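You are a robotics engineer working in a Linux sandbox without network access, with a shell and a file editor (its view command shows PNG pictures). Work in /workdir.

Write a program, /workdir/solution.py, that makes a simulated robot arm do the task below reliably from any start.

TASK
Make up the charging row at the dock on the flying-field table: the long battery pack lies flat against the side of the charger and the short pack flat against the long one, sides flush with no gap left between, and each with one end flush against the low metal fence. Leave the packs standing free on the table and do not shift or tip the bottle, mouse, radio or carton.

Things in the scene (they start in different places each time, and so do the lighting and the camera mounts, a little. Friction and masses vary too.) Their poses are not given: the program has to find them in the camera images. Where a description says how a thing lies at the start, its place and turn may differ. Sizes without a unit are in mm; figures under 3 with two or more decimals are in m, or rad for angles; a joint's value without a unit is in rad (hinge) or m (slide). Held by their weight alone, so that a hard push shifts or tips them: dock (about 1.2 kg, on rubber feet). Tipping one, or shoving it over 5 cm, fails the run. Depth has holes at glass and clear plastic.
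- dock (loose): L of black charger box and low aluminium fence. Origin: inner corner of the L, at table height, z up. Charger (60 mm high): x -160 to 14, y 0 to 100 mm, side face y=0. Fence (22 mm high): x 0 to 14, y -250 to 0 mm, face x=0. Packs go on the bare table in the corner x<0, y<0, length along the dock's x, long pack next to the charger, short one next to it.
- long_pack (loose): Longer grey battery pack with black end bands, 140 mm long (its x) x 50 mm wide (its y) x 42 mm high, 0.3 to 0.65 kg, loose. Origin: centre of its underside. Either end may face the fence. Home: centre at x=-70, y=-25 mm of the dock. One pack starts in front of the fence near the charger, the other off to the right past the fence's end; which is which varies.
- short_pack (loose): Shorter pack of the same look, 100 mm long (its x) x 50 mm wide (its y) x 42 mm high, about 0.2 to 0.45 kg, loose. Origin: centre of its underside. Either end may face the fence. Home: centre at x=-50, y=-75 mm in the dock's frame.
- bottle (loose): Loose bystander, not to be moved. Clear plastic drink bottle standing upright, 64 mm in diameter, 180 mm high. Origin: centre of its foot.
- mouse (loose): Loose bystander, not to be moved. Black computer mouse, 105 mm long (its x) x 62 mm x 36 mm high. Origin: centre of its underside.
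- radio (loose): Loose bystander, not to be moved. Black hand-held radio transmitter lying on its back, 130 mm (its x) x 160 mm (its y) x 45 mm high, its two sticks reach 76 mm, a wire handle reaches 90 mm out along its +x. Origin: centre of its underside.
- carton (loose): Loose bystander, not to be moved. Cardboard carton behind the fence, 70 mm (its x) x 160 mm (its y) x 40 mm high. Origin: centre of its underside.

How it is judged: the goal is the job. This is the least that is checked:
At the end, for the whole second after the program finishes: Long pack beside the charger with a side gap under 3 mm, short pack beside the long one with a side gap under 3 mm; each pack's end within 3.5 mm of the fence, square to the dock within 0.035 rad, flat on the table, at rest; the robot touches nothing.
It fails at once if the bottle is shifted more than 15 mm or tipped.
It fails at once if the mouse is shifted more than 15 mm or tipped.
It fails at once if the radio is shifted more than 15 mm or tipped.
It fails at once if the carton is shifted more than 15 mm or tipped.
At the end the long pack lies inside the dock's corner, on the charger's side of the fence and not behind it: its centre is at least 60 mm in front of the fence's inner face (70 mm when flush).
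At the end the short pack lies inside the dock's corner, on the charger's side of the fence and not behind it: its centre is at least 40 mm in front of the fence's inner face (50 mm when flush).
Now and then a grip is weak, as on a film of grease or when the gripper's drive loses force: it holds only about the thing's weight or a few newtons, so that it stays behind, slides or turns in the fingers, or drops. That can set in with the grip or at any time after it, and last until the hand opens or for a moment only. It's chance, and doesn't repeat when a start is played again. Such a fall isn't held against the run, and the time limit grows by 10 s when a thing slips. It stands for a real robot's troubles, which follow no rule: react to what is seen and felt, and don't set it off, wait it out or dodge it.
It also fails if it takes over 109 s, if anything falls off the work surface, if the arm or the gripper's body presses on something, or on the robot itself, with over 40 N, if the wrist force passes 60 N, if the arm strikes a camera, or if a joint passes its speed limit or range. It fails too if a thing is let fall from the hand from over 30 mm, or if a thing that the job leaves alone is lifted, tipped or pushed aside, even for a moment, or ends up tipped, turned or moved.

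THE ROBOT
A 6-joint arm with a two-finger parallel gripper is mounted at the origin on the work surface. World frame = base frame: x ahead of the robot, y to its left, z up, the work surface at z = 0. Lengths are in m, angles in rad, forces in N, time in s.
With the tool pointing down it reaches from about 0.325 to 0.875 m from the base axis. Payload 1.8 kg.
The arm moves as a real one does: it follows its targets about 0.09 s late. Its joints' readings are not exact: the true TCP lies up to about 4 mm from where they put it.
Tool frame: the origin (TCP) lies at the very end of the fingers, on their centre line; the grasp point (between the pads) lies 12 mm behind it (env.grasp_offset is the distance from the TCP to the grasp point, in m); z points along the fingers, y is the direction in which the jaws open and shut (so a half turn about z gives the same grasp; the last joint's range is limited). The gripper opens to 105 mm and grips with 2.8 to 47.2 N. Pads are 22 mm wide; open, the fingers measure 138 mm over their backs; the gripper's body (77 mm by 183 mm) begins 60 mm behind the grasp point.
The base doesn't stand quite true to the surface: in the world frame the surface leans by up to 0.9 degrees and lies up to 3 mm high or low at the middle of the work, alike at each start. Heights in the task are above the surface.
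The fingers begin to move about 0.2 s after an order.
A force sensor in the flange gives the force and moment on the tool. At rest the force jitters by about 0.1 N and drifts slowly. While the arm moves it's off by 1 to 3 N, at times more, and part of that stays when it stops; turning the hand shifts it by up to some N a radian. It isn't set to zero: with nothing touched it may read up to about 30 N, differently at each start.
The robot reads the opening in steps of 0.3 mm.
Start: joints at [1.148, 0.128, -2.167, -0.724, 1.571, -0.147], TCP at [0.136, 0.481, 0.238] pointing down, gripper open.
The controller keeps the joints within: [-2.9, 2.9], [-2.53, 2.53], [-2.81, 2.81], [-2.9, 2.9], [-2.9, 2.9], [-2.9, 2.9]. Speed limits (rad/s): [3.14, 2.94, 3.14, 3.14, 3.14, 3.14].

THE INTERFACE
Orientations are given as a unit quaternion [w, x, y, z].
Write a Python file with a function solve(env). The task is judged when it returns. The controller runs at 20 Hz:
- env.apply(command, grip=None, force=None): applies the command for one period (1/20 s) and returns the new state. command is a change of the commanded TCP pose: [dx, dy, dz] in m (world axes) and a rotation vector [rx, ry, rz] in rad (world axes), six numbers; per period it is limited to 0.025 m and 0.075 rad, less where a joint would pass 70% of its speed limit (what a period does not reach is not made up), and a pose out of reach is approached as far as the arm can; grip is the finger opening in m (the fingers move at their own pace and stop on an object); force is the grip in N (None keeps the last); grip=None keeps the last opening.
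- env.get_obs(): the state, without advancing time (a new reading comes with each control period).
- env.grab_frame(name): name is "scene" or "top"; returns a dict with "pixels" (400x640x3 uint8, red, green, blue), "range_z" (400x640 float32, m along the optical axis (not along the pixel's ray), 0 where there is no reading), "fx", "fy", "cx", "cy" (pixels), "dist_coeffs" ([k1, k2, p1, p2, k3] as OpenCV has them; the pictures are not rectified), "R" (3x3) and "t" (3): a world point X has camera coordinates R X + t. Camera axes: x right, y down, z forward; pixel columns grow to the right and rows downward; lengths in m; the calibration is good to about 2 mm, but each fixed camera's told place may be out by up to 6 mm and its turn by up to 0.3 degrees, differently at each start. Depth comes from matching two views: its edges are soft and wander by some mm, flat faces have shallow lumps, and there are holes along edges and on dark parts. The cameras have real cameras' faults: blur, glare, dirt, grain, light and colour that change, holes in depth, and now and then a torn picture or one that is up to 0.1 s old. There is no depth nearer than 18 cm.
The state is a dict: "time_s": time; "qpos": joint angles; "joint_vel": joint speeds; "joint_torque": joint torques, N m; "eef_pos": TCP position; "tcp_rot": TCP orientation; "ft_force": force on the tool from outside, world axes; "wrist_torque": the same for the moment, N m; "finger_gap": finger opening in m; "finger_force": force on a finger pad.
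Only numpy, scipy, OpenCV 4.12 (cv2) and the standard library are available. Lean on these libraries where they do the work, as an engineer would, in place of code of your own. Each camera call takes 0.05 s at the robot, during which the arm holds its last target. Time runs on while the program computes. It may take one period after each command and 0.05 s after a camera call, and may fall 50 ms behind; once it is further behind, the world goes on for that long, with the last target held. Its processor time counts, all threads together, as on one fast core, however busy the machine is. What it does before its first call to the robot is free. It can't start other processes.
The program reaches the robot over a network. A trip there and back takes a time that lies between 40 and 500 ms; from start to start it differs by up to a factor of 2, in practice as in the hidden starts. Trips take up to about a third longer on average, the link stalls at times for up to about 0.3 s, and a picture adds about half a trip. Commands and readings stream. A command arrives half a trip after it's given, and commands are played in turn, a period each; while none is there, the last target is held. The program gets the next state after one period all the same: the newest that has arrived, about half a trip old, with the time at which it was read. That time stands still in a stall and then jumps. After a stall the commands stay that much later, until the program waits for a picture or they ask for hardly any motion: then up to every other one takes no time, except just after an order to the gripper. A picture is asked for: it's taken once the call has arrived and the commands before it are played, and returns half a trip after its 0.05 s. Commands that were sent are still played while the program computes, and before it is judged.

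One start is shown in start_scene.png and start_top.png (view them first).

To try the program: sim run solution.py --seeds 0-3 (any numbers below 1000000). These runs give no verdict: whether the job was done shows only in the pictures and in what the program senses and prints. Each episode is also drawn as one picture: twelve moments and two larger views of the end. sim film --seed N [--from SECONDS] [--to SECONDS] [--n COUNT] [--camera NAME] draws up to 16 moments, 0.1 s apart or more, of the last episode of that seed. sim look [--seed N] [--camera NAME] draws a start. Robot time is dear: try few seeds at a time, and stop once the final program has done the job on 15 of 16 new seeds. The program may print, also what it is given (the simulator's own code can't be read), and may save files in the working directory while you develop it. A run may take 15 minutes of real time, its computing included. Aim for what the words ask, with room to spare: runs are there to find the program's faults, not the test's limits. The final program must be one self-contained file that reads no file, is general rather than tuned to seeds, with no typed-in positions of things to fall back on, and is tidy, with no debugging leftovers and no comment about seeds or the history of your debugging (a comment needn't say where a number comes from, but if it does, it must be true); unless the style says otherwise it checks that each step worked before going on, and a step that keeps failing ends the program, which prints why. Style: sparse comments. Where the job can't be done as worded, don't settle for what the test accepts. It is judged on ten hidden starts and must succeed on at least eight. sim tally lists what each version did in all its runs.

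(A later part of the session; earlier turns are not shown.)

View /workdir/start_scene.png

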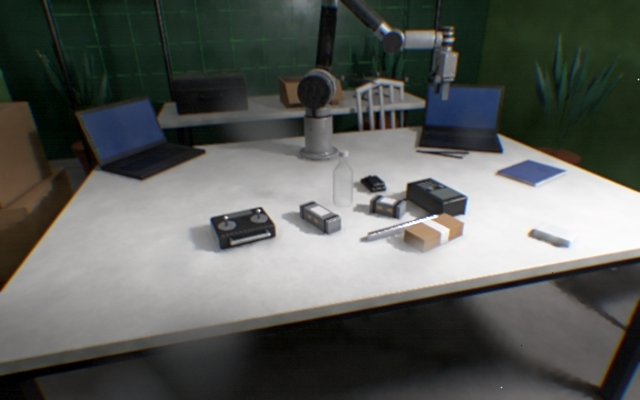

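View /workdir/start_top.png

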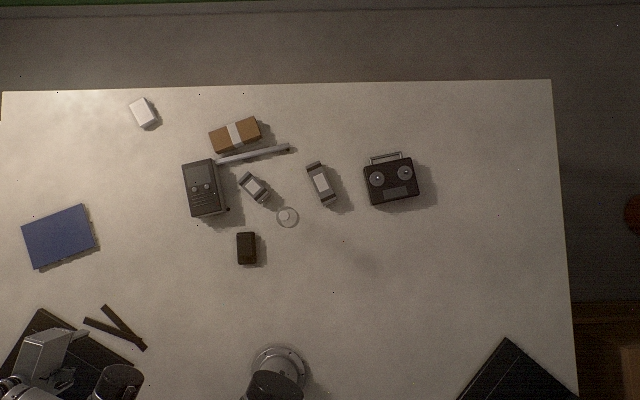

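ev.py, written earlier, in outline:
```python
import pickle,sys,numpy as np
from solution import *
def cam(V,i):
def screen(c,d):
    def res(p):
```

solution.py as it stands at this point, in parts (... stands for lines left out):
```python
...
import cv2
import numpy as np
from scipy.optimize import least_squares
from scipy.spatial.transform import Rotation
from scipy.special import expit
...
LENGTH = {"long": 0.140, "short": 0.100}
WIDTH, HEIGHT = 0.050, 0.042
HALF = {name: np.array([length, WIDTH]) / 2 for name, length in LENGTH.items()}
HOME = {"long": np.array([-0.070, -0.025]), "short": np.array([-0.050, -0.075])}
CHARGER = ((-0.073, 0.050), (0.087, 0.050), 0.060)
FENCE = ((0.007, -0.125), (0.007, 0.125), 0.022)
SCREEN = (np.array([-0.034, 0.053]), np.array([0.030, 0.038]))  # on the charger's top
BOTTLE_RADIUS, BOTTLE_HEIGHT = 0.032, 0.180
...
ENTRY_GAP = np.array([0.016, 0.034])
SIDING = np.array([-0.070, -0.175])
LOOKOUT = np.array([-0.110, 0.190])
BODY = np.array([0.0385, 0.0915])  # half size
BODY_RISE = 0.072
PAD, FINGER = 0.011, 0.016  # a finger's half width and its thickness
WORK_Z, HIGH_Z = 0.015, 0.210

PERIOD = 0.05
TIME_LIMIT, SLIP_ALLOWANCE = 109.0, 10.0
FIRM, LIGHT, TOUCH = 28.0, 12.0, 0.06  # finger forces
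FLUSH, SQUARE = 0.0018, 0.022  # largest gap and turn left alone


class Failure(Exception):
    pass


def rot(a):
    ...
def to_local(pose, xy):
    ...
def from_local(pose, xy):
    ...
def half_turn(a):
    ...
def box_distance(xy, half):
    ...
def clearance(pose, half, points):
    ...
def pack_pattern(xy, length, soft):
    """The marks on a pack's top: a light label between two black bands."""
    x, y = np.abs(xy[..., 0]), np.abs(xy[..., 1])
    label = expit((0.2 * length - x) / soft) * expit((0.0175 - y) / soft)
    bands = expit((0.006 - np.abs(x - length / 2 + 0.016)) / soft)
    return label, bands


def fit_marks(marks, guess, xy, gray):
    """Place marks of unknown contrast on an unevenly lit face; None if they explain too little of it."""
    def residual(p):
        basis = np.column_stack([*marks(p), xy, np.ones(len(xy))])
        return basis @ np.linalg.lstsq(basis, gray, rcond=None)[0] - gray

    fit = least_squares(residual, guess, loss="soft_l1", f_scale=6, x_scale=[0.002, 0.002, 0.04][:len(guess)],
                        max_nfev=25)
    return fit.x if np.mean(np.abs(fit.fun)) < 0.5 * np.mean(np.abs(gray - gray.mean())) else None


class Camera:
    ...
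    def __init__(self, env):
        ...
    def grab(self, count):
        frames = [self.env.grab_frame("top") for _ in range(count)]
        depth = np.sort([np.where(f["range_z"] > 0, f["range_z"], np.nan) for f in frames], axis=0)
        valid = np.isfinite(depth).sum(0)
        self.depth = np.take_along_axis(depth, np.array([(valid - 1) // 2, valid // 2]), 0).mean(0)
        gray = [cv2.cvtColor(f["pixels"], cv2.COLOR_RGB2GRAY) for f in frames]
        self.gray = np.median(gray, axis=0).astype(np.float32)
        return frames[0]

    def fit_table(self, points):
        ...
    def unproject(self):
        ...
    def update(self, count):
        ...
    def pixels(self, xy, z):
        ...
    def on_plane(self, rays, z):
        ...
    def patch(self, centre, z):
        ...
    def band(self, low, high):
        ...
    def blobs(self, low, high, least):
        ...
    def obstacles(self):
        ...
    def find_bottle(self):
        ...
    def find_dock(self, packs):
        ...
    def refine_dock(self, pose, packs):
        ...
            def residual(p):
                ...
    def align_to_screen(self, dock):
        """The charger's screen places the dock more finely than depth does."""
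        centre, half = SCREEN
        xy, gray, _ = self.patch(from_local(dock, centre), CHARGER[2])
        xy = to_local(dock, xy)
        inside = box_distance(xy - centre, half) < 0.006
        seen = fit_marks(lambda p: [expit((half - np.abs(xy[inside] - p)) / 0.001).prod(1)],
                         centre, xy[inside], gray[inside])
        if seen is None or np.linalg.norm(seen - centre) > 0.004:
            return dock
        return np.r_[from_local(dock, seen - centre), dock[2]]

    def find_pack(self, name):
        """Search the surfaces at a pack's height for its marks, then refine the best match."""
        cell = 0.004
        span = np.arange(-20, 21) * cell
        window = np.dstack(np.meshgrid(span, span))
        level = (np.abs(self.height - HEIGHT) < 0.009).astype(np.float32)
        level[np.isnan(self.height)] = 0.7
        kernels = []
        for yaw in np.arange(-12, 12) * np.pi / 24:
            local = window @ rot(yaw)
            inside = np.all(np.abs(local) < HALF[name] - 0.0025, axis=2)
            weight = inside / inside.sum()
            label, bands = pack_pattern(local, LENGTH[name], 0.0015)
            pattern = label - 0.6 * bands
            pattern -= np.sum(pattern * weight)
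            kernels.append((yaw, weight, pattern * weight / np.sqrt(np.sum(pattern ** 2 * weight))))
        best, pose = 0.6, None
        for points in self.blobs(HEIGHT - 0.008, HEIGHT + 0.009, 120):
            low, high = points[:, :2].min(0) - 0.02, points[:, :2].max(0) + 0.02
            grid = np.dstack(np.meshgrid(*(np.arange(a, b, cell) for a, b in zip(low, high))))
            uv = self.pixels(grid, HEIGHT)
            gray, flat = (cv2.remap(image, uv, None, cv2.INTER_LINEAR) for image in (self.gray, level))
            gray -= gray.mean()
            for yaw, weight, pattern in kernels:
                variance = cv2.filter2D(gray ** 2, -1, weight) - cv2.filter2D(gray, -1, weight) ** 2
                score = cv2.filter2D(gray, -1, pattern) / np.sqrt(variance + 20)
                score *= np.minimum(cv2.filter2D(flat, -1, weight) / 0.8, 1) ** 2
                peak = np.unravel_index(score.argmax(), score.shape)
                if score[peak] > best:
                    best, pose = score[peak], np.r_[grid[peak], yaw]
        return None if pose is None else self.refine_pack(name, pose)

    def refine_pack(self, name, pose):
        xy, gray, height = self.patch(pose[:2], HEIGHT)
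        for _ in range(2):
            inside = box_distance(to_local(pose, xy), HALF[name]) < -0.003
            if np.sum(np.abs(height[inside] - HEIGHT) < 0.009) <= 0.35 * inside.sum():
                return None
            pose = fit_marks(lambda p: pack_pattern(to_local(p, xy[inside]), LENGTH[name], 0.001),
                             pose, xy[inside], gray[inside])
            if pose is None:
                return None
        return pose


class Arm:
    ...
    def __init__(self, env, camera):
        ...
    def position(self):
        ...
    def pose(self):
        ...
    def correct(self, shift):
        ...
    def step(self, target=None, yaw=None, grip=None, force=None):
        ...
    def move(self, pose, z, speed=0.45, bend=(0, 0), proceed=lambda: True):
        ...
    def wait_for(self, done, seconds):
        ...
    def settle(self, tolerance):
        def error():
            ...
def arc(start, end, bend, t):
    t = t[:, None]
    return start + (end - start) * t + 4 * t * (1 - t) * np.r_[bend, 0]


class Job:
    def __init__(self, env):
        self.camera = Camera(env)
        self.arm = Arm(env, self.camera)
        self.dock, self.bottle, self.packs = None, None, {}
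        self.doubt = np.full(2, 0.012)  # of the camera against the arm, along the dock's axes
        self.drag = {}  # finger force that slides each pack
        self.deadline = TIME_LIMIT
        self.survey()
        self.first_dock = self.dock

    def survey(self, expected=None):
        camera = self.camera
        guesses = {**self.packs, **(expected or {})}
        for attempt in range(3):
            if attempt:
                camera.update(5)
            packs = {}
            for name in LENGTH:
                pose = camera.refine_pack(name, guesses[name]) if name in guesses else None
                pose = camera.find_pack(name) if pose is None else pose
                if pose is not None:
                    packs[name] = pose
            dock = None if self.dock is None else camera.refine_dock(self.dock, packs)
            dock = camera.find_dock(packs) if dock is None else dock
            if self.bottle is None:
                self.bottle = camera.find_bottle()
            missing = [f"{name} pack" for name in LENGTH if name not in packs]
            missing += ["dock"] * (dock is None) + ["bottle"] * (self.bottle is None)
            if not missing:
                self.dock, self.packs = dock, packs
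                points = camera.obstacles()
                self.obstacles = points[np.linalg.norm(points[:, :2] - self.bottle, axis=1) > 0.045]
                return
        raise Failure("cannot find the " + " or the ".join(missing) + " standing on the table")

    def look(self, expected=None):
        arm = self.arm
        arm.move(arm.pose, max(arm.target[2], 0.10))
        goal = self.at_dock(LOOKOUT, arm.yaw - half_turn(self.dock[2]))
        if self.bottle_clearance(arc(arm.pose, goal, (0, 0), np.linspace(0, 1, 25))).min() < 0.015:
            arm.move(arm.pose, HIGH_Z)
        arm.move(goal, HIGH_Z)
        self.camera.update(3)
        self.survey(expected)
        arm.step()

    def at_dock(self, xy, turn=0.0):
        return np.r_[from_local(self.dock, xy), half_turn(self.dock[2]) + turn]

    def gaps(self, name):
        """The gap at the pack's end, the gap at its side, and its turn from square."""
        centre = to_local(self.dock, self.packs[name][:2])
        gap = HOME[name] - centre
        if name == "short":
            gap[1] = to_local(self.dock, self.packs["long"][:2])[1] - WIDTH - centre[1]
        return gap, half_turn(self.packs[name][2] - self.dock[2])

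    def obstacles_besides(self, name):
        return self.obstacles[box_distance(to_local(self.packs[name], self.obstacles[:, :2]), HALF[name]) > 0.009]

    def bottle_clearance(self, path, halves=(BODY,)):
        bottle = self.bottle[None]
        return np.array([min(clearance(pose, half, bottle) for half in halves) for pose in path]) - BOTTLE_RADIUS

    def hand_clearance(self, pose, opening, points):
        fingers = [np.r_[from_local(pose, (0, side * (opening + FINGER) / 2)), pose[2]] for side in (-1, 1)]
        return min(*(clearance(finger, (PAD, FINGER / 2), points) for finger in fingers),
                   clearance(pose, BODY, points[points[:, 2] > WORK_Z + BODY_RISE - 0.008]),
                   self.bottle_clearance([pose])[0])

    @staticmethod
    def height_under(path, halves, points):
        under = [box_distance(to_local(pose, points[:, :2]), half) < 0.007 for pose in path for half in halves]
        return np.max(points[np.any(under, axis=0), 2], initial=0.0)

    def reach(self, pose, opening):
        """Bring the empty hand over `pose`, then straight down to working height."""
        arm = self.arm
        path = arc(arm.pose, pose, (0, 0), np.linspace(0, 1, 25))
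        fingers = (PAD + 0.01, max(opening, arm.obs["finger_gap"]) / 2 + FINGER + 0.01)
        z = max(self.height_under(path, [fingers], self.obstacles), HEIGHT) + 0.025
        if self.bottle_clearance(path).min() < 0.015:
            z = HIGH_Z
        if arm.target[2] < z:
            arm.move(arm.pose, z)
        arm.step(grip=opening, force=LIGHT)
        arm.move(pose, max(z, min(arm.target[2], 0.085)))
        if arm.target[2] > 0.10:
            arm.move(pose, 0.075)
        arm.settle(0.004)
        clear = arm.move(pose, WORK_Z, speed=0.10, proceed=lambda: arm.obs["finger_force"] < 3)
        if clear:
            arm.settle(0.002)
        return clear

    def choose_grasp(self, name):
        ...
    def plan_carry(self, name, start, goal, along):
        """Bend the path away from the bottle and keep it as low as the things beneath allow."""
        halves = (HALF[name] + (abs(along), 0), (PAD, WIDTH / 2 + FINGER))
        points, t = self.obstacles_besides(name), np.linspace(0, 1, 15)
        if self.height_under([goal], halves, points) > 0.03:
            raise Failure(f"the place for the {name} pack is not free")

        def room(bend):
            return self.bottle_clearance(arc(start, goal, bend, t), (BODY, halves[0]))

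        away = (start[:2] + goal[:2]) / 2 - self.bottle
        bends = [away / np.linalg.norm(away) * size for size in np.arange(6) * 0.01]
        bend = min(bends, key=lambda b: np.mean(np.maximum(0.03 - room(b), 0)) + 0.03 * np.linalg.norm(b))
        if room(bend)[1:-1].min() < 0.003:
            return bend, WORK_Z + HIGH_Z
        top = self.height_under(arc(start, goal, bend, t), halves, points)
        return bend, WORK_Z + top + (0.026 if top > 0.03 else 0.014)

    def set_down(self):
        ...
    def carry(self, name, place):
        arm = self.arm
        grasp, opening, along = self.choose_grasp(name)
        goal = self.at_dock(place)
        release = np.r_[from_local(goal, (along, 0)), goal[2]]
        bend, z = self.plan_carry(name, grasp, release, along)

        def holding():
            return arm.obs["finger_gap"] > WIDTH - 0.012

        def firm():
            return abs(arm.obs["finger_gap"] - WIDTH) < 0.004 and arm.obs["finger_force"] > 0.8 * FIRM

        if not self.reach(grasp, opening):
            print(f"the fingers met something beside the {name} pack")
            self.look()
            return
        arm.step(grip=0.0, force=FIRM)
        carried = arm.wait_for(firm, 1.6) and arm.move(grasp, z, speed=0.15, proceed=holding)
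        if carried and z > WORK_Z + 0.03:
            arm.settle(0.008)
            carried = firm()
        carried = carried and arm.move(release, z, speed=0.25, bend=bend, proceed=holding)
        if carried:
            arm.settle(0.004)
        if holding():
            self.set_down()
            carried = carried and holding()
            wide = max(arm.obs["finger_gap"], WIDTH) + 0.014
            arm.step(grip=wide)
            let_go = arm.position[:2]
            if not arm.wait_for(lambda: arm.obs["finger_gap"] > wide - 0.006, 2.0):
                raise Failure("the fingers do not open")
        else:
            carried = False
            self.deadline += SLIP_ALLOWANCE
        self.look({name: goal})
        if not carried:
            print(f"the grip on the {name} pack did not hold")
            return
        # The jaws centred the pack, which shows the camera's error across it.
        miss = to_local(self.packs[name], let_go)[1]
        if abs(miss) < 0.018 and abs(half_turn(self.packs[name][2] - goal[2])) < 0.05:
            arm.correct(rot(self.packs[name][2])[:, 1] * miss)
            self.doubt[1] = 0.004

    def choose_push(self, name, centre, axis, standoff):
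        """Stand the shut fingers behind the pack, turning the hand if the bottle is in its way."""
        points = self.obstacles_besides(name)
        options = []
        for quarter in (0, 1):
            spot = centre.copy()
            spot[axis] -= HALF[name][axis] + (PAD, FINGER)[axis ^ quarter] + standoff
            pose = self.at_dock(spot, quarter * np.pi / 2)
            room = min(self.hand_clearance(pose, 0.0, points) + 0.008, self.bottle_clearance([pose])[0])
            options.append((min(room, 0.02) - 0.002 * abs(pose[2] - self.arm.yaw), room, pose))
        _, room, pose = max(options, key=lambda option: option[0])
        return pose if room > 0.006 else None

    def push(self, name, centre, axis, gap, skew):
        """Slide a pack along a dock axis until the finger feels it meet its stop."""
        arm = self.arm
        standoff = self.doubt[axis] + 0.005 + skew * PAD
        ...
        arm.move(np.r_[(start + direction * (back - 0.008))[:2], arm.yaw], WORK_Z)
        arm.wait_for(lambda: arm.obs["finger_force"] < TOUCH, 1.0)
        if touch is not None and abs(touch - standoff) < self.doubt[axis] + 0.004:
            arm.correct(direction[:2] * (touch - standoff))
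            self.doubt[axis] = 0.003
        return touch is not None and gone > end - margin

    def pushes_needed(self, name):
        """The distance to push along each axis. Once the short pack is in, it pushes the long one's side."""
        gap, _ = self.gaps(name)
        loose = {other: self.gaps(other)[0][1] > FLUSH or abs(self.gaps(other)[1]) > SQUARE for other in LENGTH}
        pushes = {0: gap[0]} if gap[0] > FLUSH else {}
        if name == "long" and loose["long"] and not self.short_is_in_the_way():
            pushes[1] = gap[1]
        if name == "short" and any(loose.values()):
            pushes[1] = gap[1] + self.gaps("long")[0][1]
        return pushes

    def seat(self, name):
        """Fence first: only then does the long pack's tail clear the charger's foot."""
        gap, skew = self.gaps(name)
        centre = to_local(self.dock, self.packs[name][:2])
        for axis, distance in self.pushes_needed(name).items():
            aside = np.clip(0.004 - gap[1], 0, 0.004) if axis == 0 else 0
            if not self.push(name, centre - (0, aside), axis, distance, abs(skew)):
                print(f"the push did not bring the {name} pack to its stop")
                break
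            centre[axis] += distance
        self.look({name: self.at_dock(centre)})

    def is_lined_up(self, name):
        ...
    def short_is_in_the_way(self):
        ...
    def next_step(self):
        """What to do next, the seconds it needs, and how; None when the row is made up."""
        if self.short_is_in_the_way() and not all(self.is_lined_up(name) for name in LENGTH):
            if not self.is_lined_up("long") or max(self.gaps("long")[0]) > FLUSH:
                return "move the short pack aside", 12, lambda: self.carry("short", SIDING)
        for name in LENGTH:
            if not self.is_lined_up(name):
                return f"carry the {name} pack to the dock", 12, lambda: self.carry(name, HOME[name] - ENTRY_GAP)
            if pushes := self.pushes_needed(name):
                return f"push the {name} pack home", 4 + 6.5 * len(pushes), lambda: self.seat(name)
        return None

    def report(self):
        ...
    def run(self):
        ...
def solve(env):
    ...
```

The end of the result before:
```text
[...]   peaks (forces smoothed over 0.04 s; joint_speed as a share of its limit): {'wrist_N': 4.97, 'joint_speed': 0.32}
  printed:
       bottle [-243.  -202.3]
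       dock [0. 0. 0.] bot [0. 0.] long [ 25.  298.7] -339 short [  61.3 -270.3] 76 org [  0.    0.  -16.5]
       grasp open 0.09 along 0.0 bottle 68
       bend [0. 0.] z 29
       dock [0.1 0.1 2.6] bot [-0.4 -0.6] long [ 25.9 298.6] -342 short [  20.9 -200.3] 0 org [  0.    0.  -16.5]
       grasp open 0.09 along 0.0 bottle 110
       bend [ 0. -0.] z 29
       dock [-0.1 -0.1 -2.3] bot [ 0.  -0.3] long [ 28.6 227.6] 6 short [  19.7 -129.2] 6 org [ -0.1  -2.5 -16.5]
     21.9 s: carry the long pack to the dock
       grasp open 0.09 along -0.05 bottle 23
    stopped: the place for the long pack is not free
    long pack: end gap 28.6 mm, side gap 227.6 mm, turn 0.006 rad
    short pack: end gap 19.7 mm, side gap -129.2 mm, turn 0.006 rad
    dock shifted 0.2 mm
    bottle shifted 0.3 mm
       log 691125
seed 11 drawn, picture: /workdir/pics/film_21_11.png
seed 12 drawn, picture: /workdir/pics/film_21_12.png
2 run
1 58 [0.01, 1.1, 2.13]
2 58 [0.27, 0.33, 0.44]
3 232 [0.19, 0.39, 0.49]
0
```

```bash
cd /workdir; cat > t2.py <<'E'
import glob,solution
from ev import *
ls=solution.least_squares
V_=[pickle.load(open(f,'rb'))[1] for f in sorted(glob.glob('data/r*.pkl'))]
C=[[cam(V,i) for i in (0,-1)] for V in V_]
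for mode in ('lin','log','logq','logc'):
    R=[]
    def fm(marks,guess,xy,gray):
        q=(xy-xy.mean(0))/.03
        if mode!='lin': gray=80*np.log(gray+10)
        deg={'logq':2,'logc':3}.get(mode,1) if len(guess)==3 else 1
        B=np.polynomial.polynomial.polyvander2d(*q.T,[deg,deg])[:,(np.add.outer(range(deg+1),range(deg+1))<=deg).ravel()]
        def residual(p):
            basis = np.column_stack([*marks(p), B])
            return basis @ np.linalg.lstsq(basis, gray, rcond=None)[0] - gray
        fit=ls(residual,guess,loss="soft_l1",f_scale=6,x_scale=[.002,.002,.04][:len(guess)],max_nfev=25)
        R.append(np.mean(abs(fit.fun))/np.mean(abs(gray-gray.mean()))); return fit.x
    solution.fit_marks=fm; good=[];wrong=[];G=[]
    for V,cs in zip(V_,C):
        for v,c in zip((V[0],V[-1]),cs):
            P={}
            for n,o in (('long','short'),('short','long')):
                P[n]=c.refine_pack(n,v[3][n]); good.append(R[-1])
                if c.refine_pack(n,v[3][o]) is not None: wrong.append(R[-1])
                if c.refine_pack(n,np.r_[from_local(v[3][n],(.022,.012)),v[3][n][2]+.2]) is not None and R[-1]>good[-1]+.05: wrong.append(R[-1])
        d=c.refine_dock(v[2],P); g=np.r_[HOME['long']-to_local(d,P['long'][:2]),half_turn(P['long'][2]-d[2]),HOME['short']-to_local(d,P['short'][:2]),half_turn(P['short'][2]-d[2])]*1e3
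        if abs(g[1])<5:G.append(g)
    print(mode,np.percentile(good,[50,90,100]).round(2).tolist(),np.percentile(wrong,[0,10,50]).round(2).tolist(),np.mean(G,0),np.std(G,0))
E
python3 t2.py
```

```text
lin [0.18, 0.35, 0.43] [0.43, 0.44, 0.6] [ 0.6 -0.2  0.6  0.4 -0.8 -4.2] [0.4 0.5 8.2 0.6 0.4 5.4]
log [0.2, 0.34, 0.38] [0.25, 0.43, 0.61] [ 0.7 -0.6  0.4  0.4 -0.8 -3.2] [0.5 0.5 6.6 0.7 0.4 4.9]
logq [0.18, 0.25, 0.29] [0.32, 0.42, 0.54] [ 0.7 -0.6 -1.5  0.4 -0.7 -2.6] [0.5 0.4 6.  0.7 0.3 4.7]
logc [0.18, 0.24, 0.25] [0.34, 0.41, 0.54] [ 0.7 -0.7 -1.7  0.4 -0.7 -2.7] [0.5 0.3 6.1 0.7 0.3 4.7]
```

```bash
cd /workdir; python3 - <<'E'
s=open('solution.py').read()
def rep(a,b):
    global s
    assert s.count(a)==1,a
    s=s.replace(a,b)
rep("        self.gray = np.median(gray, axis=0).astype(np.float32)\n","        self.gray = 80 * np.log(np.median(gray, axis=0).astype(np.float32) + 10)\n")
rep('''def fit_marks(marks, guess, xy, gray):
    """Place marks of unknown contrast on an unevenly lit face; None if they explain too little of it."""
    def residual(p):
        basis = np.column_stack([*marks(p), xy, np.ones(len(xy))])
''','''def fit_marks(marks, guess, xy, gray, curved):
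    """Place marks of unknown contrast on an unevenly lit face; None if they explain too little of it."""
    x, y = (xy - xy.mean(0)).T
    shading = [np.ones(len(x)), x, y] + ([x * x, x * y, y * y] if curved else [])

    def residual(p):
        basis = np.column_stack([*marks(p), *shading])
''')
rep("centre, xy[inside], gray[inside])","centre, xy[inside], gray[inside], curved=False)")
rep("pose, xy[inside], gray[inside])","pose, xy[inside], gray[inside], curved=True)")
a=s.index("    def survey("); b=s.index("            dock = None if self.dock is None")
s=s[:a]+'''    def survey(self):
        camera = self.camera
        for attempt in range(3):
            if attempt:
                camera.update(5)
            packs = {name: pose for name in LENGTH if (pose := camera.find_pack(name)) is not None}
            if len(packs) == 2 and np.linalg.norm(packs["long"][:2] - packs["short"][:2]) < 0.04:
                del packs["short"]
'''+s[b:]
rep("def look(self, expected=None):","def look(self):")
rep("self.survey(expected)","self.survey()")
rep("self.look({name: goal})","self.look()")
rep("self.look({name: self.at_dock(centre)})","self.look()")
rep('''    def bottle_clearance(self, path, halves=(BODY,)):
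        bottle = self.bottle[None]
        return np.array([min(clearance(pose, half, bottle) for half in halves) for pose in path]) - BOTTLE_RADIUS
''','''    def bottle_clearance(self, path, half=BODY):
        return np.array([clearance(pose, half, self.bottle[None]) for pose in path]) - BOTTLE_RADIUS
''')
rep('''    def height_under(path, halves, points):
        under = [box_distance(to_local(pose, points[:, :2]), half) < 0.007 for pose in path for half in halves]
''','''    def height_under(path, half, points):
        under = [box_distance(to_local(pose, points[:, :2]), half) < 0.007 for pose in path]
''')
rep("self.height_under(path, [fingers], self.obstacles)","self.height_under(path, fingers, self.obstacles)")
a=s.index("        halves = (HALF[name] + (abs"); b=s.index("        away = (start")
s=s[:a]+'''        points = self.obstacles_besides(name)

        def paths(bend):
            hand = arc(start, goal, bend, np.linspace(0, 1, 15))
            return hand, [np.r_[from_local(pose, (-along, 0)), pose[2]] for pose in hand]

        def room(bend):
            hand, pack = paths(bend)
            return np.minimum(self.bottle_clearance(hand), self.bottle_clearance(pack, HALF[name]))

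        def highest(hand, pack):
            return max(self.height_under(hand, (PAD, WIDTH / 2 + FINGER), points),
                       self.height_under(pack, HALF[name], points))

'''+s[b:]
rep('''        if room(bend)[1:-1].min() < 0.003:
            return bend, WORK_Z + HIGH_Z
        top = self.height_under(arc(start, goal, bend, t), halves, points)
''','''        hand, pack = paths(bend)
        if highest(hand[-1:], pack[-1:]) > 0.03:
            raise Failure(f"the place for the {name} pack is not free")
        if room(bend)[1:-1].min() < 0.003:
            return bend, WORK_Z + HIGH_Z
        top = highest(hand, pack)
''')
open('solution.py','w').write(s)
E
python3 - <<'E'
import glob,re,time
src=open('solution.py').read().replace("        return None if pose is None else self.refine_pack(name, pose)","        S.append(best)\n        return None if pose is None else self.refine_pack(name, pose)").replace("    return fit.x if np.mean","    Q[len(guess)].append(np.mean(np.abs(fit.fun))/np.mean(np.abs(gray - gray.mean())))\n    return fit.x if np.mean")
S=[];Q={2:[],3:[]};exec(src); import pickle
E=[];G=[]
for f in glob.glob('data/r*.pkl'):
    L,V=pickle.load(open(f,'rb'))
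    for i,v in enumerate(V):
        c=Camera.__new__(Camera); c.__dict__.update(V[0][4]); c.gray,c.depth=80*np.log(v[0]+10),v[1]; c.unproject()
        P={n:c.find_pack(n) for n in LENGTH}; d=c.find_dock(P)
        E.append(max([np.linalg.norm(P[n][:2]-v[3][n][:2]) for n in P]+[np.linalg.norm(d[:2]-v[2][:2])])*1e3)
    G.append(np.r_[HOME['long']-to_local(d,P['long'][:2]),HOME['short']-to_local(d,P['short'][:2])]*1e3)
print(np.percentile(S,[0,10,50]),np.percentile(E,[50,100]),[np.percentile(q,[50,90,100]) for q in Q.values()]); print(np.round(G,1))
E
cat solution.py t1.py dev_tail.py > dev.py; sim run dev.py --seeds 12
```

```text
[0.76298648 0.84689429 0.92007104] [0.35045421 2.13395215] [array([0.28778063, 0.3368624 , 0.42915916]), array([0.18605343, 0.26393659, 0.32013657])]
[[ 3.000e-01 -7.000e-01 -1.000e-01 -1.200e+00]
 [ 1.100e+00 -1.600e+00  7.000e-01 -1.100e+00]
 [-1.000e-01 -5.000e-01 -7.000e-01 -7.000e-01]
 [ 1.000e+00 -1.000e-01  3.000e-01 -6.000e-01]
 [ 8.000e-01 -4.000e-01  1.600e+00 -4.000e-01]
 [ 2.870e+01  2.277e+02  2.000e+01  9.850e+01]
 [ 4.000e-01 -3.000e-01 -2.000e-01 -8.000e-01]
 [ 7.000e-01  0.000e+00  5.000e-01 -1.200e+00]
 [ 1.500e+00 -8.000e-01  1.000e+00 -4.000e-01]
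 [ 1.100e+00 -4.000e-01  9.000e-01 -2.000e-01]]
seed 12: ran (78.46 s, 3.64 s of it while the program computed)
  peaks (forces smoothed over 0.04 s; joint_speed as a share of its limit): {'wrist_N': 24.37, 'joint_speed': 0.32}
  printed:
       bottle [-243.  -202.3]
       dock [0. 0. 0.] bot [0. 0.] long [ 25.1 298.8] -342 short [  61.6 -270.1] 76 org [  0.    0.  -16.5]
       grasp open 0.09 along 0.0 bottle 68
       bend [0. 0.] z 29
       dock [0.1 0.1 3.4] bot [-0.2  0.1] long [ 26.3 298.5] -344 short [  20.9 -200.3] -13 org [  0.    0.  -16.5]
       grasp open 0.09 along 0.0 bottle 110
       bend [ 0. -0.] z 29
       dock [-0.1 -0.1 -1.6] bot [-0.  -0.4] long [ 28.5 227. ] -0 short [  19.8 -128.6] -8 org [ -0.2  -2.4 -16.5]
     22.8 s: carry the long pack to the dock
       grasp open 0.09 along -0.05 bottle 24
       bend [9.3 3.7] z 89
       dock [-0.1 -0.1 -1.3] bot [0. 0.] long [14.4 31.6] -10 short [19.9 66.8] -8 org [ -0.   -0.  -16.5]
     34.9 s: push the long pack home
       push long ax0 gap 14.4 ok=True yaw -0.0 drag 0.37 dur 3.5 fmax 3.11 bottle 38
       push long ax1 gap 31.6 ok=True yaw -0.0 drag 0.59 dur 3.6 fmax 1.73 bottle 106
       dock [ 0.4 -0.   0.5] bot [-0.2  0.1] long [0.7 0.1] 5 short [20.7 98.2] -11 org [ -2.6   0.4 -16.6]
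     50.5 s: carry the short pack to the dock
       grasp open 0.09 along 0.0 bottle 102
       bend [0. 0.] z 29
       dock [0.6 0.1 4.4] bot [ 0.1 -0.3] long [1.1 0. ] 2 short [12.3 30.8] -12 org [ -2.6   0.4 -16.6]
     61.2 s: push the short pack home
       push short ax0 gap 12.3 ok=True yaw -0.0 drag 0.68 dur 2.7 fmax 3.02 bottle 54
       push short ax1 gap 30.8 ok=True yaw -0.0 drag 0.44 dur 4.2 fmax 3.06 bottle 124
       dock [ 0.4  0.  -0.8] bot [-0.1 -0.1] long [0.8 0.2] 3 short [-0.4 -0.3] 7 org [ -2.7  -1.3 -16.6]
    the row is made up
    long pack: end gap 0.8 mm, side gap 0.2 mm, turn 0.003 rad
    short pack: end gap -0.4 mm, side gap -0.3 mm, turn 0.007 rad
    dock shifted 0.5 mm
    bottle shifted 0.1 mm
       log 691125
seed 12 drawn, picture: /workdir/pics/film_22_12.png
1 run
```

```bash
cd /workdir; python3 - <<'E'
s=open('solution.py').read()
def rep(a,b):
    global s
    assert s.count(a)==1,a
    s=s.replace(a,b)
rep("FLUSH, SQUARE = 0.0018, 0.022  # largest gap and turn left alone","END_FLUSH, SIDE_FLUSH, SQUARE = 0.002, 0.0014, 0.022  # largest measured gaps and turn left alone")
rep('''        loose = {other: self.gaps(other)[0][1] > FLUSH or abs(self.gaps(other)[1]) > SQUARE for other in LENGTH}
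        pushes = {0: gap[0]} if gap[0] > FLUSH else {}
        if name == "long" and loose["long"] and not''','''        pushes = {0: gap[0]} if gap[0] > END_FLUSH else {}
        if name == "long" and self.side_is_open("long") and not''')
rep("any(loose.values())","any(self.side_is_open(other) for other in LENGTH)")
rep('''    def pushes_needed(''','''    def side_is_open(self, name):
        gap, skew = self.gaps(name)
        return gap[1] > SIDE_FLUSH or abs(skew) > SQUARE

    def pushes_needed(''')
rep('''max(self.gaps("long")[0]) > FLUSH:''','''self.side_is_open("long"):''')
open('solution.py','w').write(s)
E
grep -n "FLUSH" solution.py; sim run solution.py --seeds 100-107
```

```text
31:END_FLUSH, SIDE_FLUSH, SQUARE = 0.002, 0.0014, 0.022  # largest measured gaps and turn left alone
585:        return gap[1] > SIDE_FLUSH or abs(skew) > SQUARE
590:        pushes = {0: gap[0]} if gap[0] > END_FLUSH else {}
seed 100: ran (59.1 s, 2.6 s of it while the program computed)
  peaks (forces smoothed over 0.04 s; joint_speed as a share of its limit): {'wrist_N': 5.63, 'joint_speed': 0.5}
  printed:
      1.4 s: carry the long pack to the dock
     12.2 s: push the long pack home
     30.1 s: carry the short pack to the dock
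     41.9 s: push the short pack home
    the row is made up
    long pack: end gap 0.6 mm, side gap -0.6 mm, turn -0.003 rad
    short pack: end gap 0.4 mm, side gap -0.3 mm, turn -0.010 rad
    dock shifted 1.2 mm
    bottle shifted 0.2 mm
seed 101: ran (69.18 s, 3.14 s of it while the program computed)
  peaks (forces smoothed over 0.04 s; joint_speed as a share of its limit): {'wrist_N': 7.5, 'joint_speed': 0.52}
  printed:
      1.4 s: move the short pack aside
     12.8 s: carry the long pack to the dock
     25.4 s: push the long pack home
     42.0 s: carry the short pack to the dock
     52.3 s: push the short pack home
    the row is made up
    long pack: end gap 1.1 mm, side gap -0.7 mm, turn -0.009 rad
    short pack: end gap 1.8 mm, side gap 0.3 mm, turn -0.010 rad
    dock shifted 0.8 mm
    bottle shifted 0.1 mm
seed 102: ran (67.59 s, 3.2 s of it while the program computed)
  peaks (forces smoothed over 0.04 s; joint_speed as a share of its limit): {'wrist_N': 10.66, 'joint_speed': 0.5}
  printed:
      1.2 s: move the short pack aside
     12.7 s: carry the long pack to the dock
     25.1 s: push the long pack home
     41.4 s: carry the short pack to the dock
     51.2 s: push the short pack home
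    the row is made up
    long pack: end gap 0.3 mm, side gap -0.1 mm, turn 0.006 rad
    short pack: end gap -1.0 mm, side gap -0.1 mm, turn 0.005 rad
    dock shifted 0.4 mm
    bottle shifted 0.5 mm
seed 103: ran (57.58 s, 2.52 s of it while the program computed)
  peaks (forces smoothed over 0.04 s; joint_speed as a share of its limit): {'wrist_N': 5.69, 'joint_speed': 0.38}
  printed:
      1.5 s: carry the long pack to the dock
     12.4 s: push the long pack home
     28.4 s: carry the short pack to the dock
     39.8 s: push the short pack home
    the row is made up
    long pack: end gap 1.1 mm, side gap 0.2 mm, turn 0.011 rad
    short pack: end gap 0.3 mm, side gap -0.2 mm, turn 0.008 rad
    dock shifted 1.4 mm
    bottle shifted 0.5 mm
seed 104: ran (57.81 s, 2.69 s of it while the program computed)
  peaks (forces smoothed over 0.04 s; joint_speed as a share of its limit): {'wrist_N': 7.36, 'joint_speed': 0.33}
  printed:
      1.4 s: carry the long pack to the dock
     12.3 s: push the long pack home
     29.8 s: carry the short pack to the dock
     40.7 s: push the short pack home
    the row is made up
    long pack: end gap 0.8 mm, side gap -0.9 mm, turn -0.015 rad
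    short pack: end gap 1.0 mm, side gap 0.3 mm, turn -0.004 rad
    dock shifted 0.8 mm
    bottle shifted 0.3 mm
seed 105: ran (71.43 s, 3.24 s of it while the program computed)
  peaks (forces smoothed over 0.04 s; joint_speed as a share of its limit): {'wrist_N': 10.51, 'joint_speed': 0.29}
  printed:
      1.6 s: move the short pack aside
     13.8 s: carry the long pack to the dock
     27.3 s: push the long pack home
     43.1 s: carry the short pack to the dock
     53.5 s: push the short pack home
    the row is made up
    long pack: end gap 0.1 mm, side gap -0.5 mm, turn -0.006 rad
    short pack: end gap -0.4 mm, side gap -0.1 mm, turn 0.000 rad
    dock shifted 0.4 mm
    bottle shifted 0.4 mm
seed 106: ran (57.68 s, 2.56 s of it while the program computed)
  peaks (forces smoothed over 0.04 s; joint_speed as a share of its limit): {'wrist_N': 10.45, 'joint_speed': 0.38}
  printed:
      1.5 s: carry the long pack to the dock
     13.0 s: push the long pack home
     29.7 s: carry the short pack to the dock
     41.2 s: push the short pack home
    the row is made up
    long pack: end gap 1.1 mm, side gap -0.5 mm, turn 0.005 rad
    short pack: end gap -0.9 mm, side gap -0.2 mm, turn 0.007 rad
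    dock shifted 0.3 mm
    bottle shifted 0.4 mm
seed 107: ran (77.34 s, 3.19 s of it while the program computed)
  peaks (forces smoothed over 0.04 s; joint_speed as a share of its limit): {'wrist_N': 6.89, 'joint_speed': 0.5}
  printed:
      1.7 s: move the short pack aside
     13.9 s: carry the long pack to the dock
     28.9 s: push the long pack home
     47.8 s: carry the short pack to the dock
     59.4 s: push the short pack home
    the row is made up
    long pack: end gap 0.7 mm, side gap -1.0 mm, turn -0.011 rad
    short pack: end gap 1.1 mm, side gap -0.7 mm, turn -0.009 rad
    dock shifted 1.4 mm
    bottle shifted 0.5 mm
seed 100 drawn, picture: /workdir/pics/film_30_100.png
seed 101 drawn, picture: /workdir/pics/film_30_101.png
seed 102 drawn, picture: /workdir/pics/film_30_102.png
seed 103 drawn, picture: /workdir/pics/film_30_103.png
seed 104 drawn, picture: /workdir/pics/film_30_104.png
seed 105 drawn, picture: /workdir/pics/film_30_105.png
seed 106 drawn, picture: /workdir/pics/film_30_106.png
seed 107 drawn, picture: /workdir/pics/film_30_107.png
8 run
```

```bash
cd /workdir; sim run solution.py --seeds 108-115 | grep -v drawn; sim tally; python3 - <<'E'
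import cv2,glob,numpy as np
T=[cv2.resize(cv2.imread(sorted(glob.glob(f'pics/film_*_{s}.png'))[-1])[770:1050,110:470],None,fx=1.35,fy=1.35,interpolation=cv2.INTER_CUBIC) for s in range(100,116)]
cv2.imwrite('pics/a.png',np.vstack([np.hstack(T[i:i+4]) for i in range(0,16,4)]))
E
```

View /workdir/pics/a.png

```text
seed 108: ran (69.62 s, 3.12 s of it while the program computed)
  peaks (forces smoothed over 0.04 s; joint_speed as a share of its limit): {'wrist_N': 6.33, 'joint_speed': 0.53}
  printed:
      1.3 s: move the short pack aside
     12.4 s: carry the long pack to the dock
     24.8 s: push the long pack home
     41.9 s: carry the short pack to the dock
     51.9 s: push the short pack home
    the row is made up
    long pack: end gap 0.6 mm, side gap -0.0 mm, turn -0.003 rad
    short pack: end gap 0.2 mm, side gap -0.9 mm, turn 0.003 rad
    dock shifted 0.7 mm
    bottle shifted 0.2 mm
seed 109: ran (56.79 s, 2.69 s of it while the program computed)
  peaks (forces smoothed over 0.04 s; joint_speed as a share of its limit): {'wrist_N': 6.5, 'joint_speed': 0.51}
  printed:
      1.3 s: carry the long pack to the dock
     12.3 s: push the long pack home
     29.8 s: carry the short pack to the dock
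     40.5 s: push the short pack home
    the row is made up
    long pack: end gap -0.3 mm, side gap -0.1 mm, turn 0.001 rad
    short pack: end gap -0.3 mm, side gap -0.6 mm, turn 0.000 rad
    dock shifted 0.6 mm
    bottle shifted 0.1 mm
seed 110: ran (59.98 s, 2.67 s of it while the program computed)
  peaks (forces smoothed over 0.04 s; joint_speed as a share of its limit): {'wrist_N': 8.28, 'joint_speed': 0.4}
  printed:
      1.4 s: carry the long pack to the dock
     11.8 s: push the long pack home
     31.1 s: carry the short pack to the dock
     42.7 s: push the short pack home
    the row is made up
    long pack: end gap -0.8 mm, side gap 0.2 mm, turn -0.002 rad
    short pack: end gap -1.6 mm, side gap -0.5 mm, turn 0.006 rad
    dock shifted 0.6 mm
    bottle shifted 0.4 mm
seed 111: ran (61.43 s, 2.67 s of it while the program computed)
  peaks (forces smoothed over 0.04 s; joint_speed as a share of its limit): {'wrist_N': 6.69, 'joint_speed': 0.53}
  printed:
      1.5 s: carry the long pack to the dock
     13.5 s: push the long pack home
     31.9 s: carry the short pack to the dock
     44.0 s: push the short pack home
    the row is made up
    long pack: end gap 0.3 mm, side gap -1.1 mm, turn -0.001 rad
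    short pack: end gap -0.2 mm, side gap 0.2 mm, turn -0.001 rad
    dock shifted 1.2 mm
    bottle shifted 0.2 mm
seed 112: ran (63.38 s, 2.7 s of it while the program computed)
  peaks (forces smoothed over 0.04 s; joint_speed as a share of its limit): {'wrist_N': 20.34, 'joint_speed': 0.53}
  printed:
      1.6 s: carry the long pack to the dock
     14.4 s: push the long pack home
     32.8 s: carry the short pack to the dock
     45.2 s: push the short pack home
    the row is made up
    long pack: end gap -0.1 mm, side gap -0.6 mm, turn -0.002 rad
    short pack: end gap -0.9 mm, side gap 0.1 mm, turn 0.005 rad
    dock shifted 0.8 mm
    bottle shifted 0.4 mm
seed 113: ran (67.72 s, 3.22 s of it while the program computed)
  peaks (forces smoothed over 0.04 s; joint_speed as a share of its limit): {'wrist_N': 7.58, 'joint_speed': 0.31}
  printed:
      1.5 s: move the short pack aside
     13.5 s: carry the long pack to the dock
     26.1 s: push the long pack home
     41.5 s: carry the short pack to the dock
     51.3 s: push the short pack home
    the row is made up
    long pack: end gap 2.0 mm, side gap -0.9 mm, turn -0.001 rad
    short pack: end gap 1.2 mm, side gap 0.2 mm, turn -0.006 rad
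    dock shifted 0.7 mm
    bottle shifted 0.3 mm
seed 114: ran (56.43 s, 2.58 s of it while the program computed)
  peaks (forces smoothed over 0.04 s; joint_speed as a share of its limit): {'wrist_N': 7.25, 'joint_speed': 0.36}
  printed:
      1.1 s: carry the long pack to the dock
     11.6 s: push the long pack home
     29.8 s: carry the short pack to the dock
     40.7 s: push the short pack home
    the push did not bring the short pack to its stop
    the row is made up
    long pack: end gap -0.6 mm, side gap -1.1 mm, turn 0.003 rad
    short pack: end gap -1.1 mm, side gap -0.1 mm, turn 0.012 rad
    dock shifted 0.6 mm
    bottle shifted 0.3 mm
seed 115: ran (74.63 s, 3.14 s of it while the program computed)
  peaks (forces smoothed over 0.04 s; joint_speed as a share of its limit): {'wrist_N': 7.29, 'joint_speed': 0.46}
  printed:
      1.9 s: move the short pack aside
     14.8 s: carry the long pack to the dock
     28.6 s: push the long pack home
     45.9 s: carry the short pack to the dock
     56.4 s: push the short pack home
    the row is made up
    long pack: end gap 0.5 mm, side gap -0.1 mm, turn -0.007 rad
    short pack: end gap 1.2 mm, side gap -0.5 mm, turn -0.005 rad
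    dock shifted 1.1 mm
    bottle shifted 0.3 mm
8 run
version 1, cap.py: 8 runs, on seeds 0-7; peak wrist force 0 N, highest fall 0 mm, largest shift of a thing to be left alone 0 mm
version 2, exp.py: 1 runs, on seeds 5; peak wrist force 20 N, highest fall 0 mm, largest shift of a thing to be left alone 0 mm
version 3, dev.py: 2 runs, on seeds 0-1; peak wrist force 24 N, highest fall 0 mm, largest shift of a thing to be left alone 0 mm
version 4, dev.py: 4 runs, on seeds 2-5; peak wrist force 25 N, highest fall 0 mm, largest shift of a thing to be left alone 0 mm
version 5, dev.py: 4 runs, on seeds 10-13; peak wrist force 23 N, highest fall 0 mm, largest shift of a thing to be left alone 0 mm
version 6, dev.py: 2 runs, on seeds 11-12; peak wrist force 8 N, highest fall 0 mm, largest shift of a thing to be left alone 0 mm
version 7, dev.py: 1 runs, on seeds 12; peak wrist force 24 N, highest fall 0 mm, largest shift of a thing to be left alone 0 mm
version 8, solution.py as it stands: 16 runs, on seeds 100-115; peak wrist force 20 N, highest fall 0 mm, largest shift of a thing to be left alone 0 mm
```

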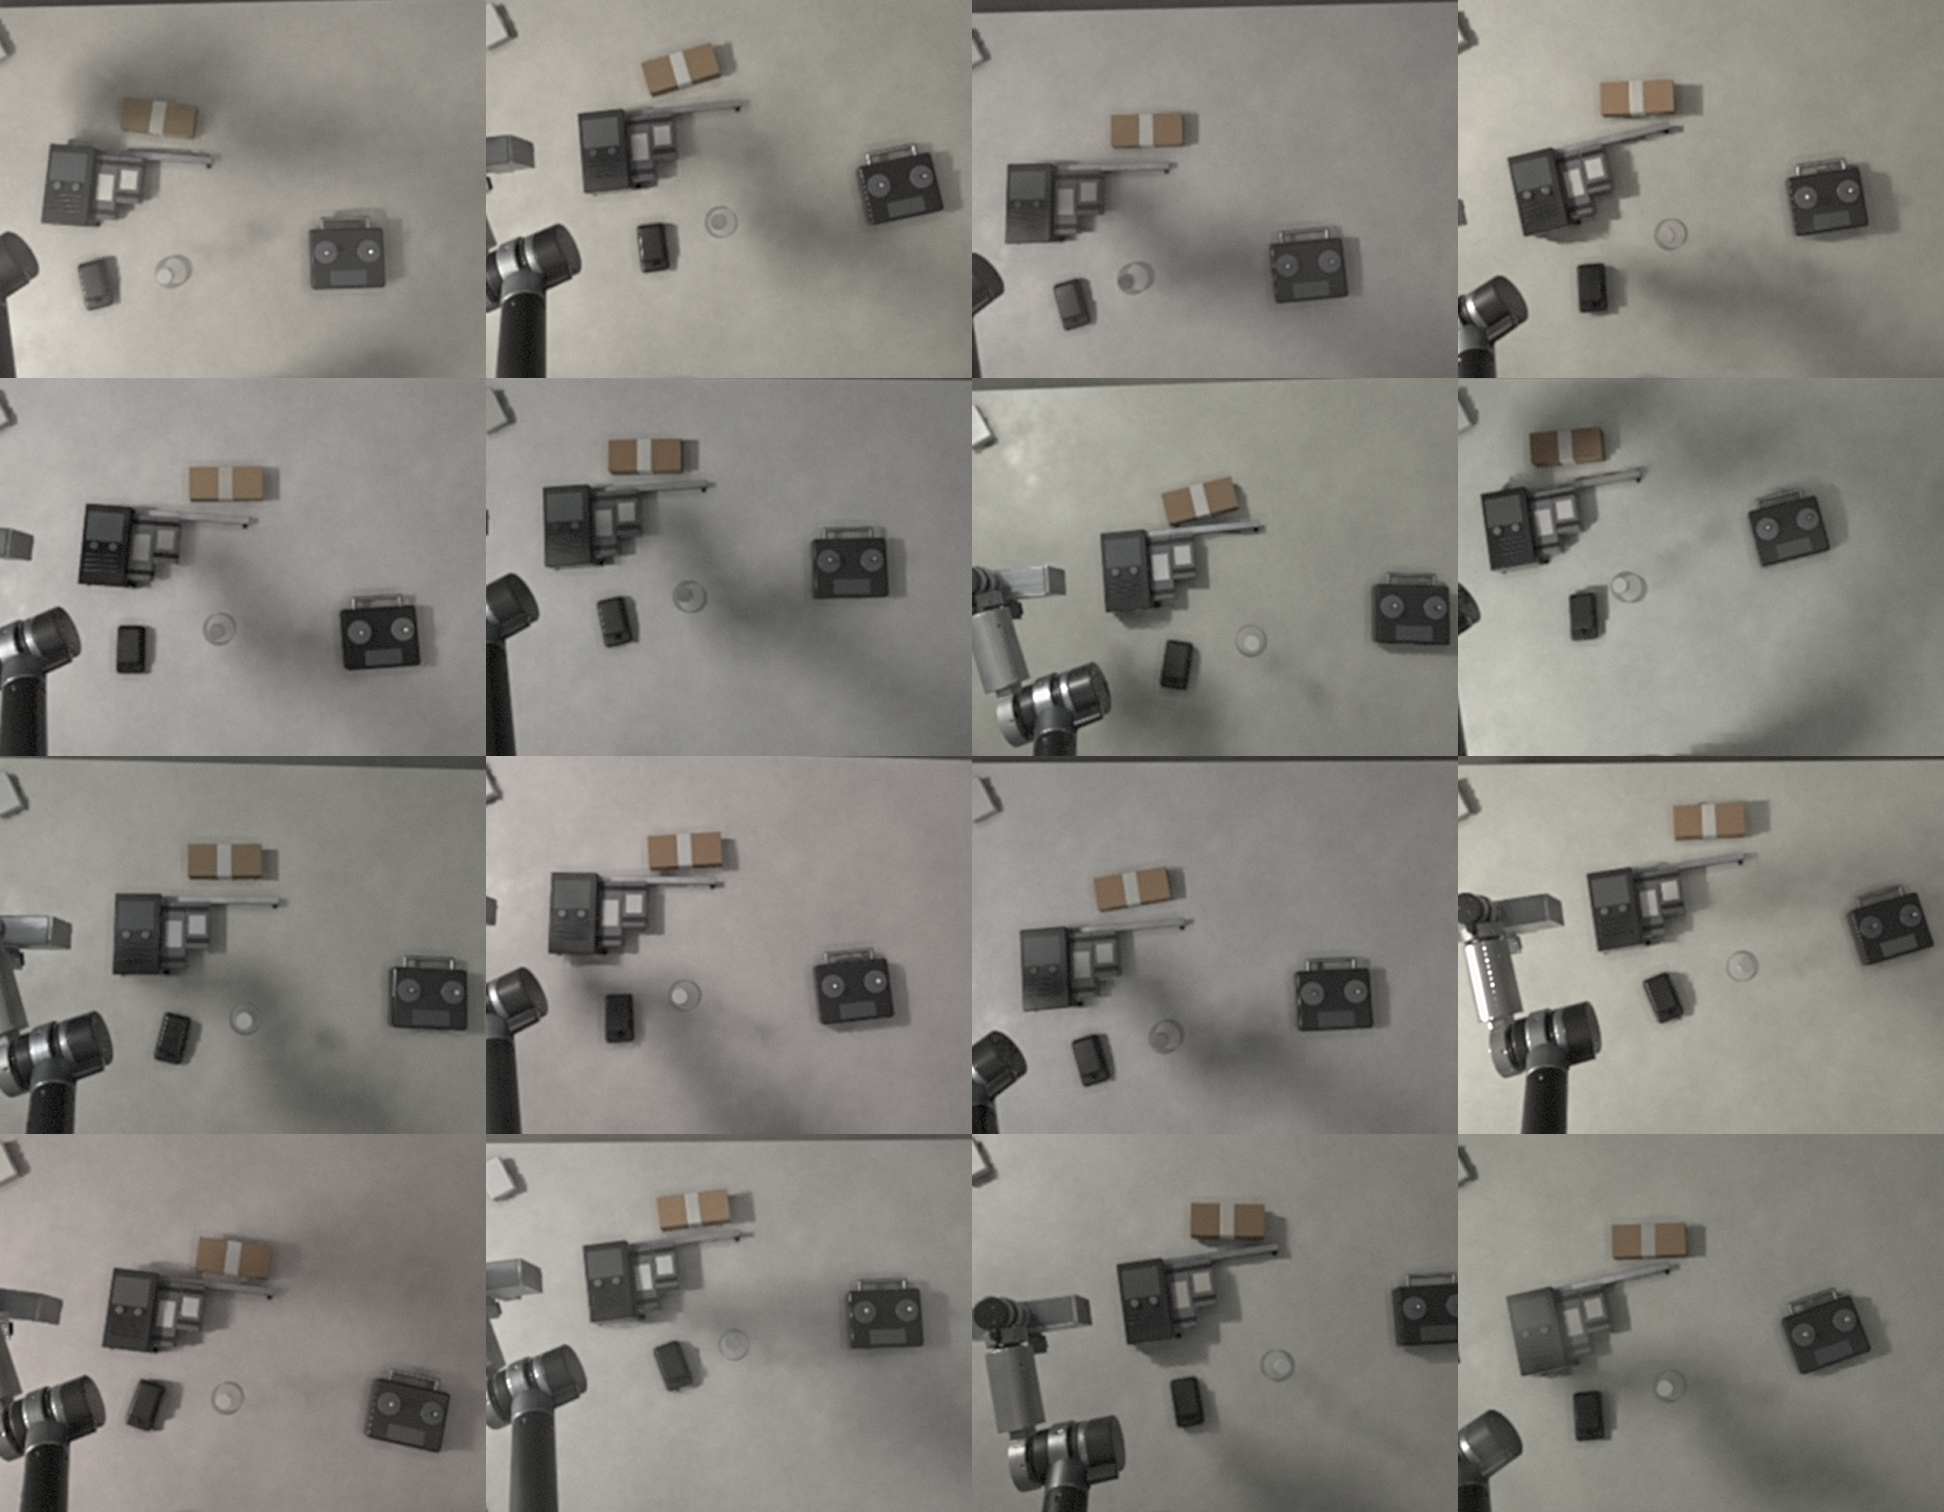

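```bash
cd /workdir; grep -nE "open\(|pickle|seed|debug|TODO" solution.py | grep -v side_is_open; grep -n "#" solution.py; awk 'length>120' solution.py | wc -l; wc -l solution.py; rm -rf data log.pkl __pycache__ cap.py v.py v2.py p0.py tv.py vis.py exp*.py pl.py ev.py t1.py t2.py dev*.py; ls
```

```text
8:# Poses are (x, y, yaw) in the table frame; boxes are (centre, half size, height).
15:SCREEN = (np.array([-0.034, 0.053]), np.array([0.030, 0.038]))  # on the charger's top
18:# Places in the dock's frame.
23:BODY = np.array([0.0385, 0.0915])  # half size
25:PAD, FINGER = 0.011, 0.016  # a finger's half width and its thickness
30:FIRM, LIGHT, TOUCH = 28.0, 12.0, 0.06  # finger forces
31:END_FLUSH, SIDE_FLUSH, SQUARE = 0.002, 0.0014, 0.022  # largest measured gaps and turn left alone
345:        self.doubt = np.full(2, 0.012)  # of the camera against the arm, along the dock's axes
346:        self.drag = {}  # finger force that slides each pack
525:        # The jaws centred the pack, which shows the camera's error across it.
556:            # The dock slides under a few newtons and readings come late, so the last stretch is a creep.
0
661 solution.py
pics
solution.py
start_scene.png
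start_top.png
```

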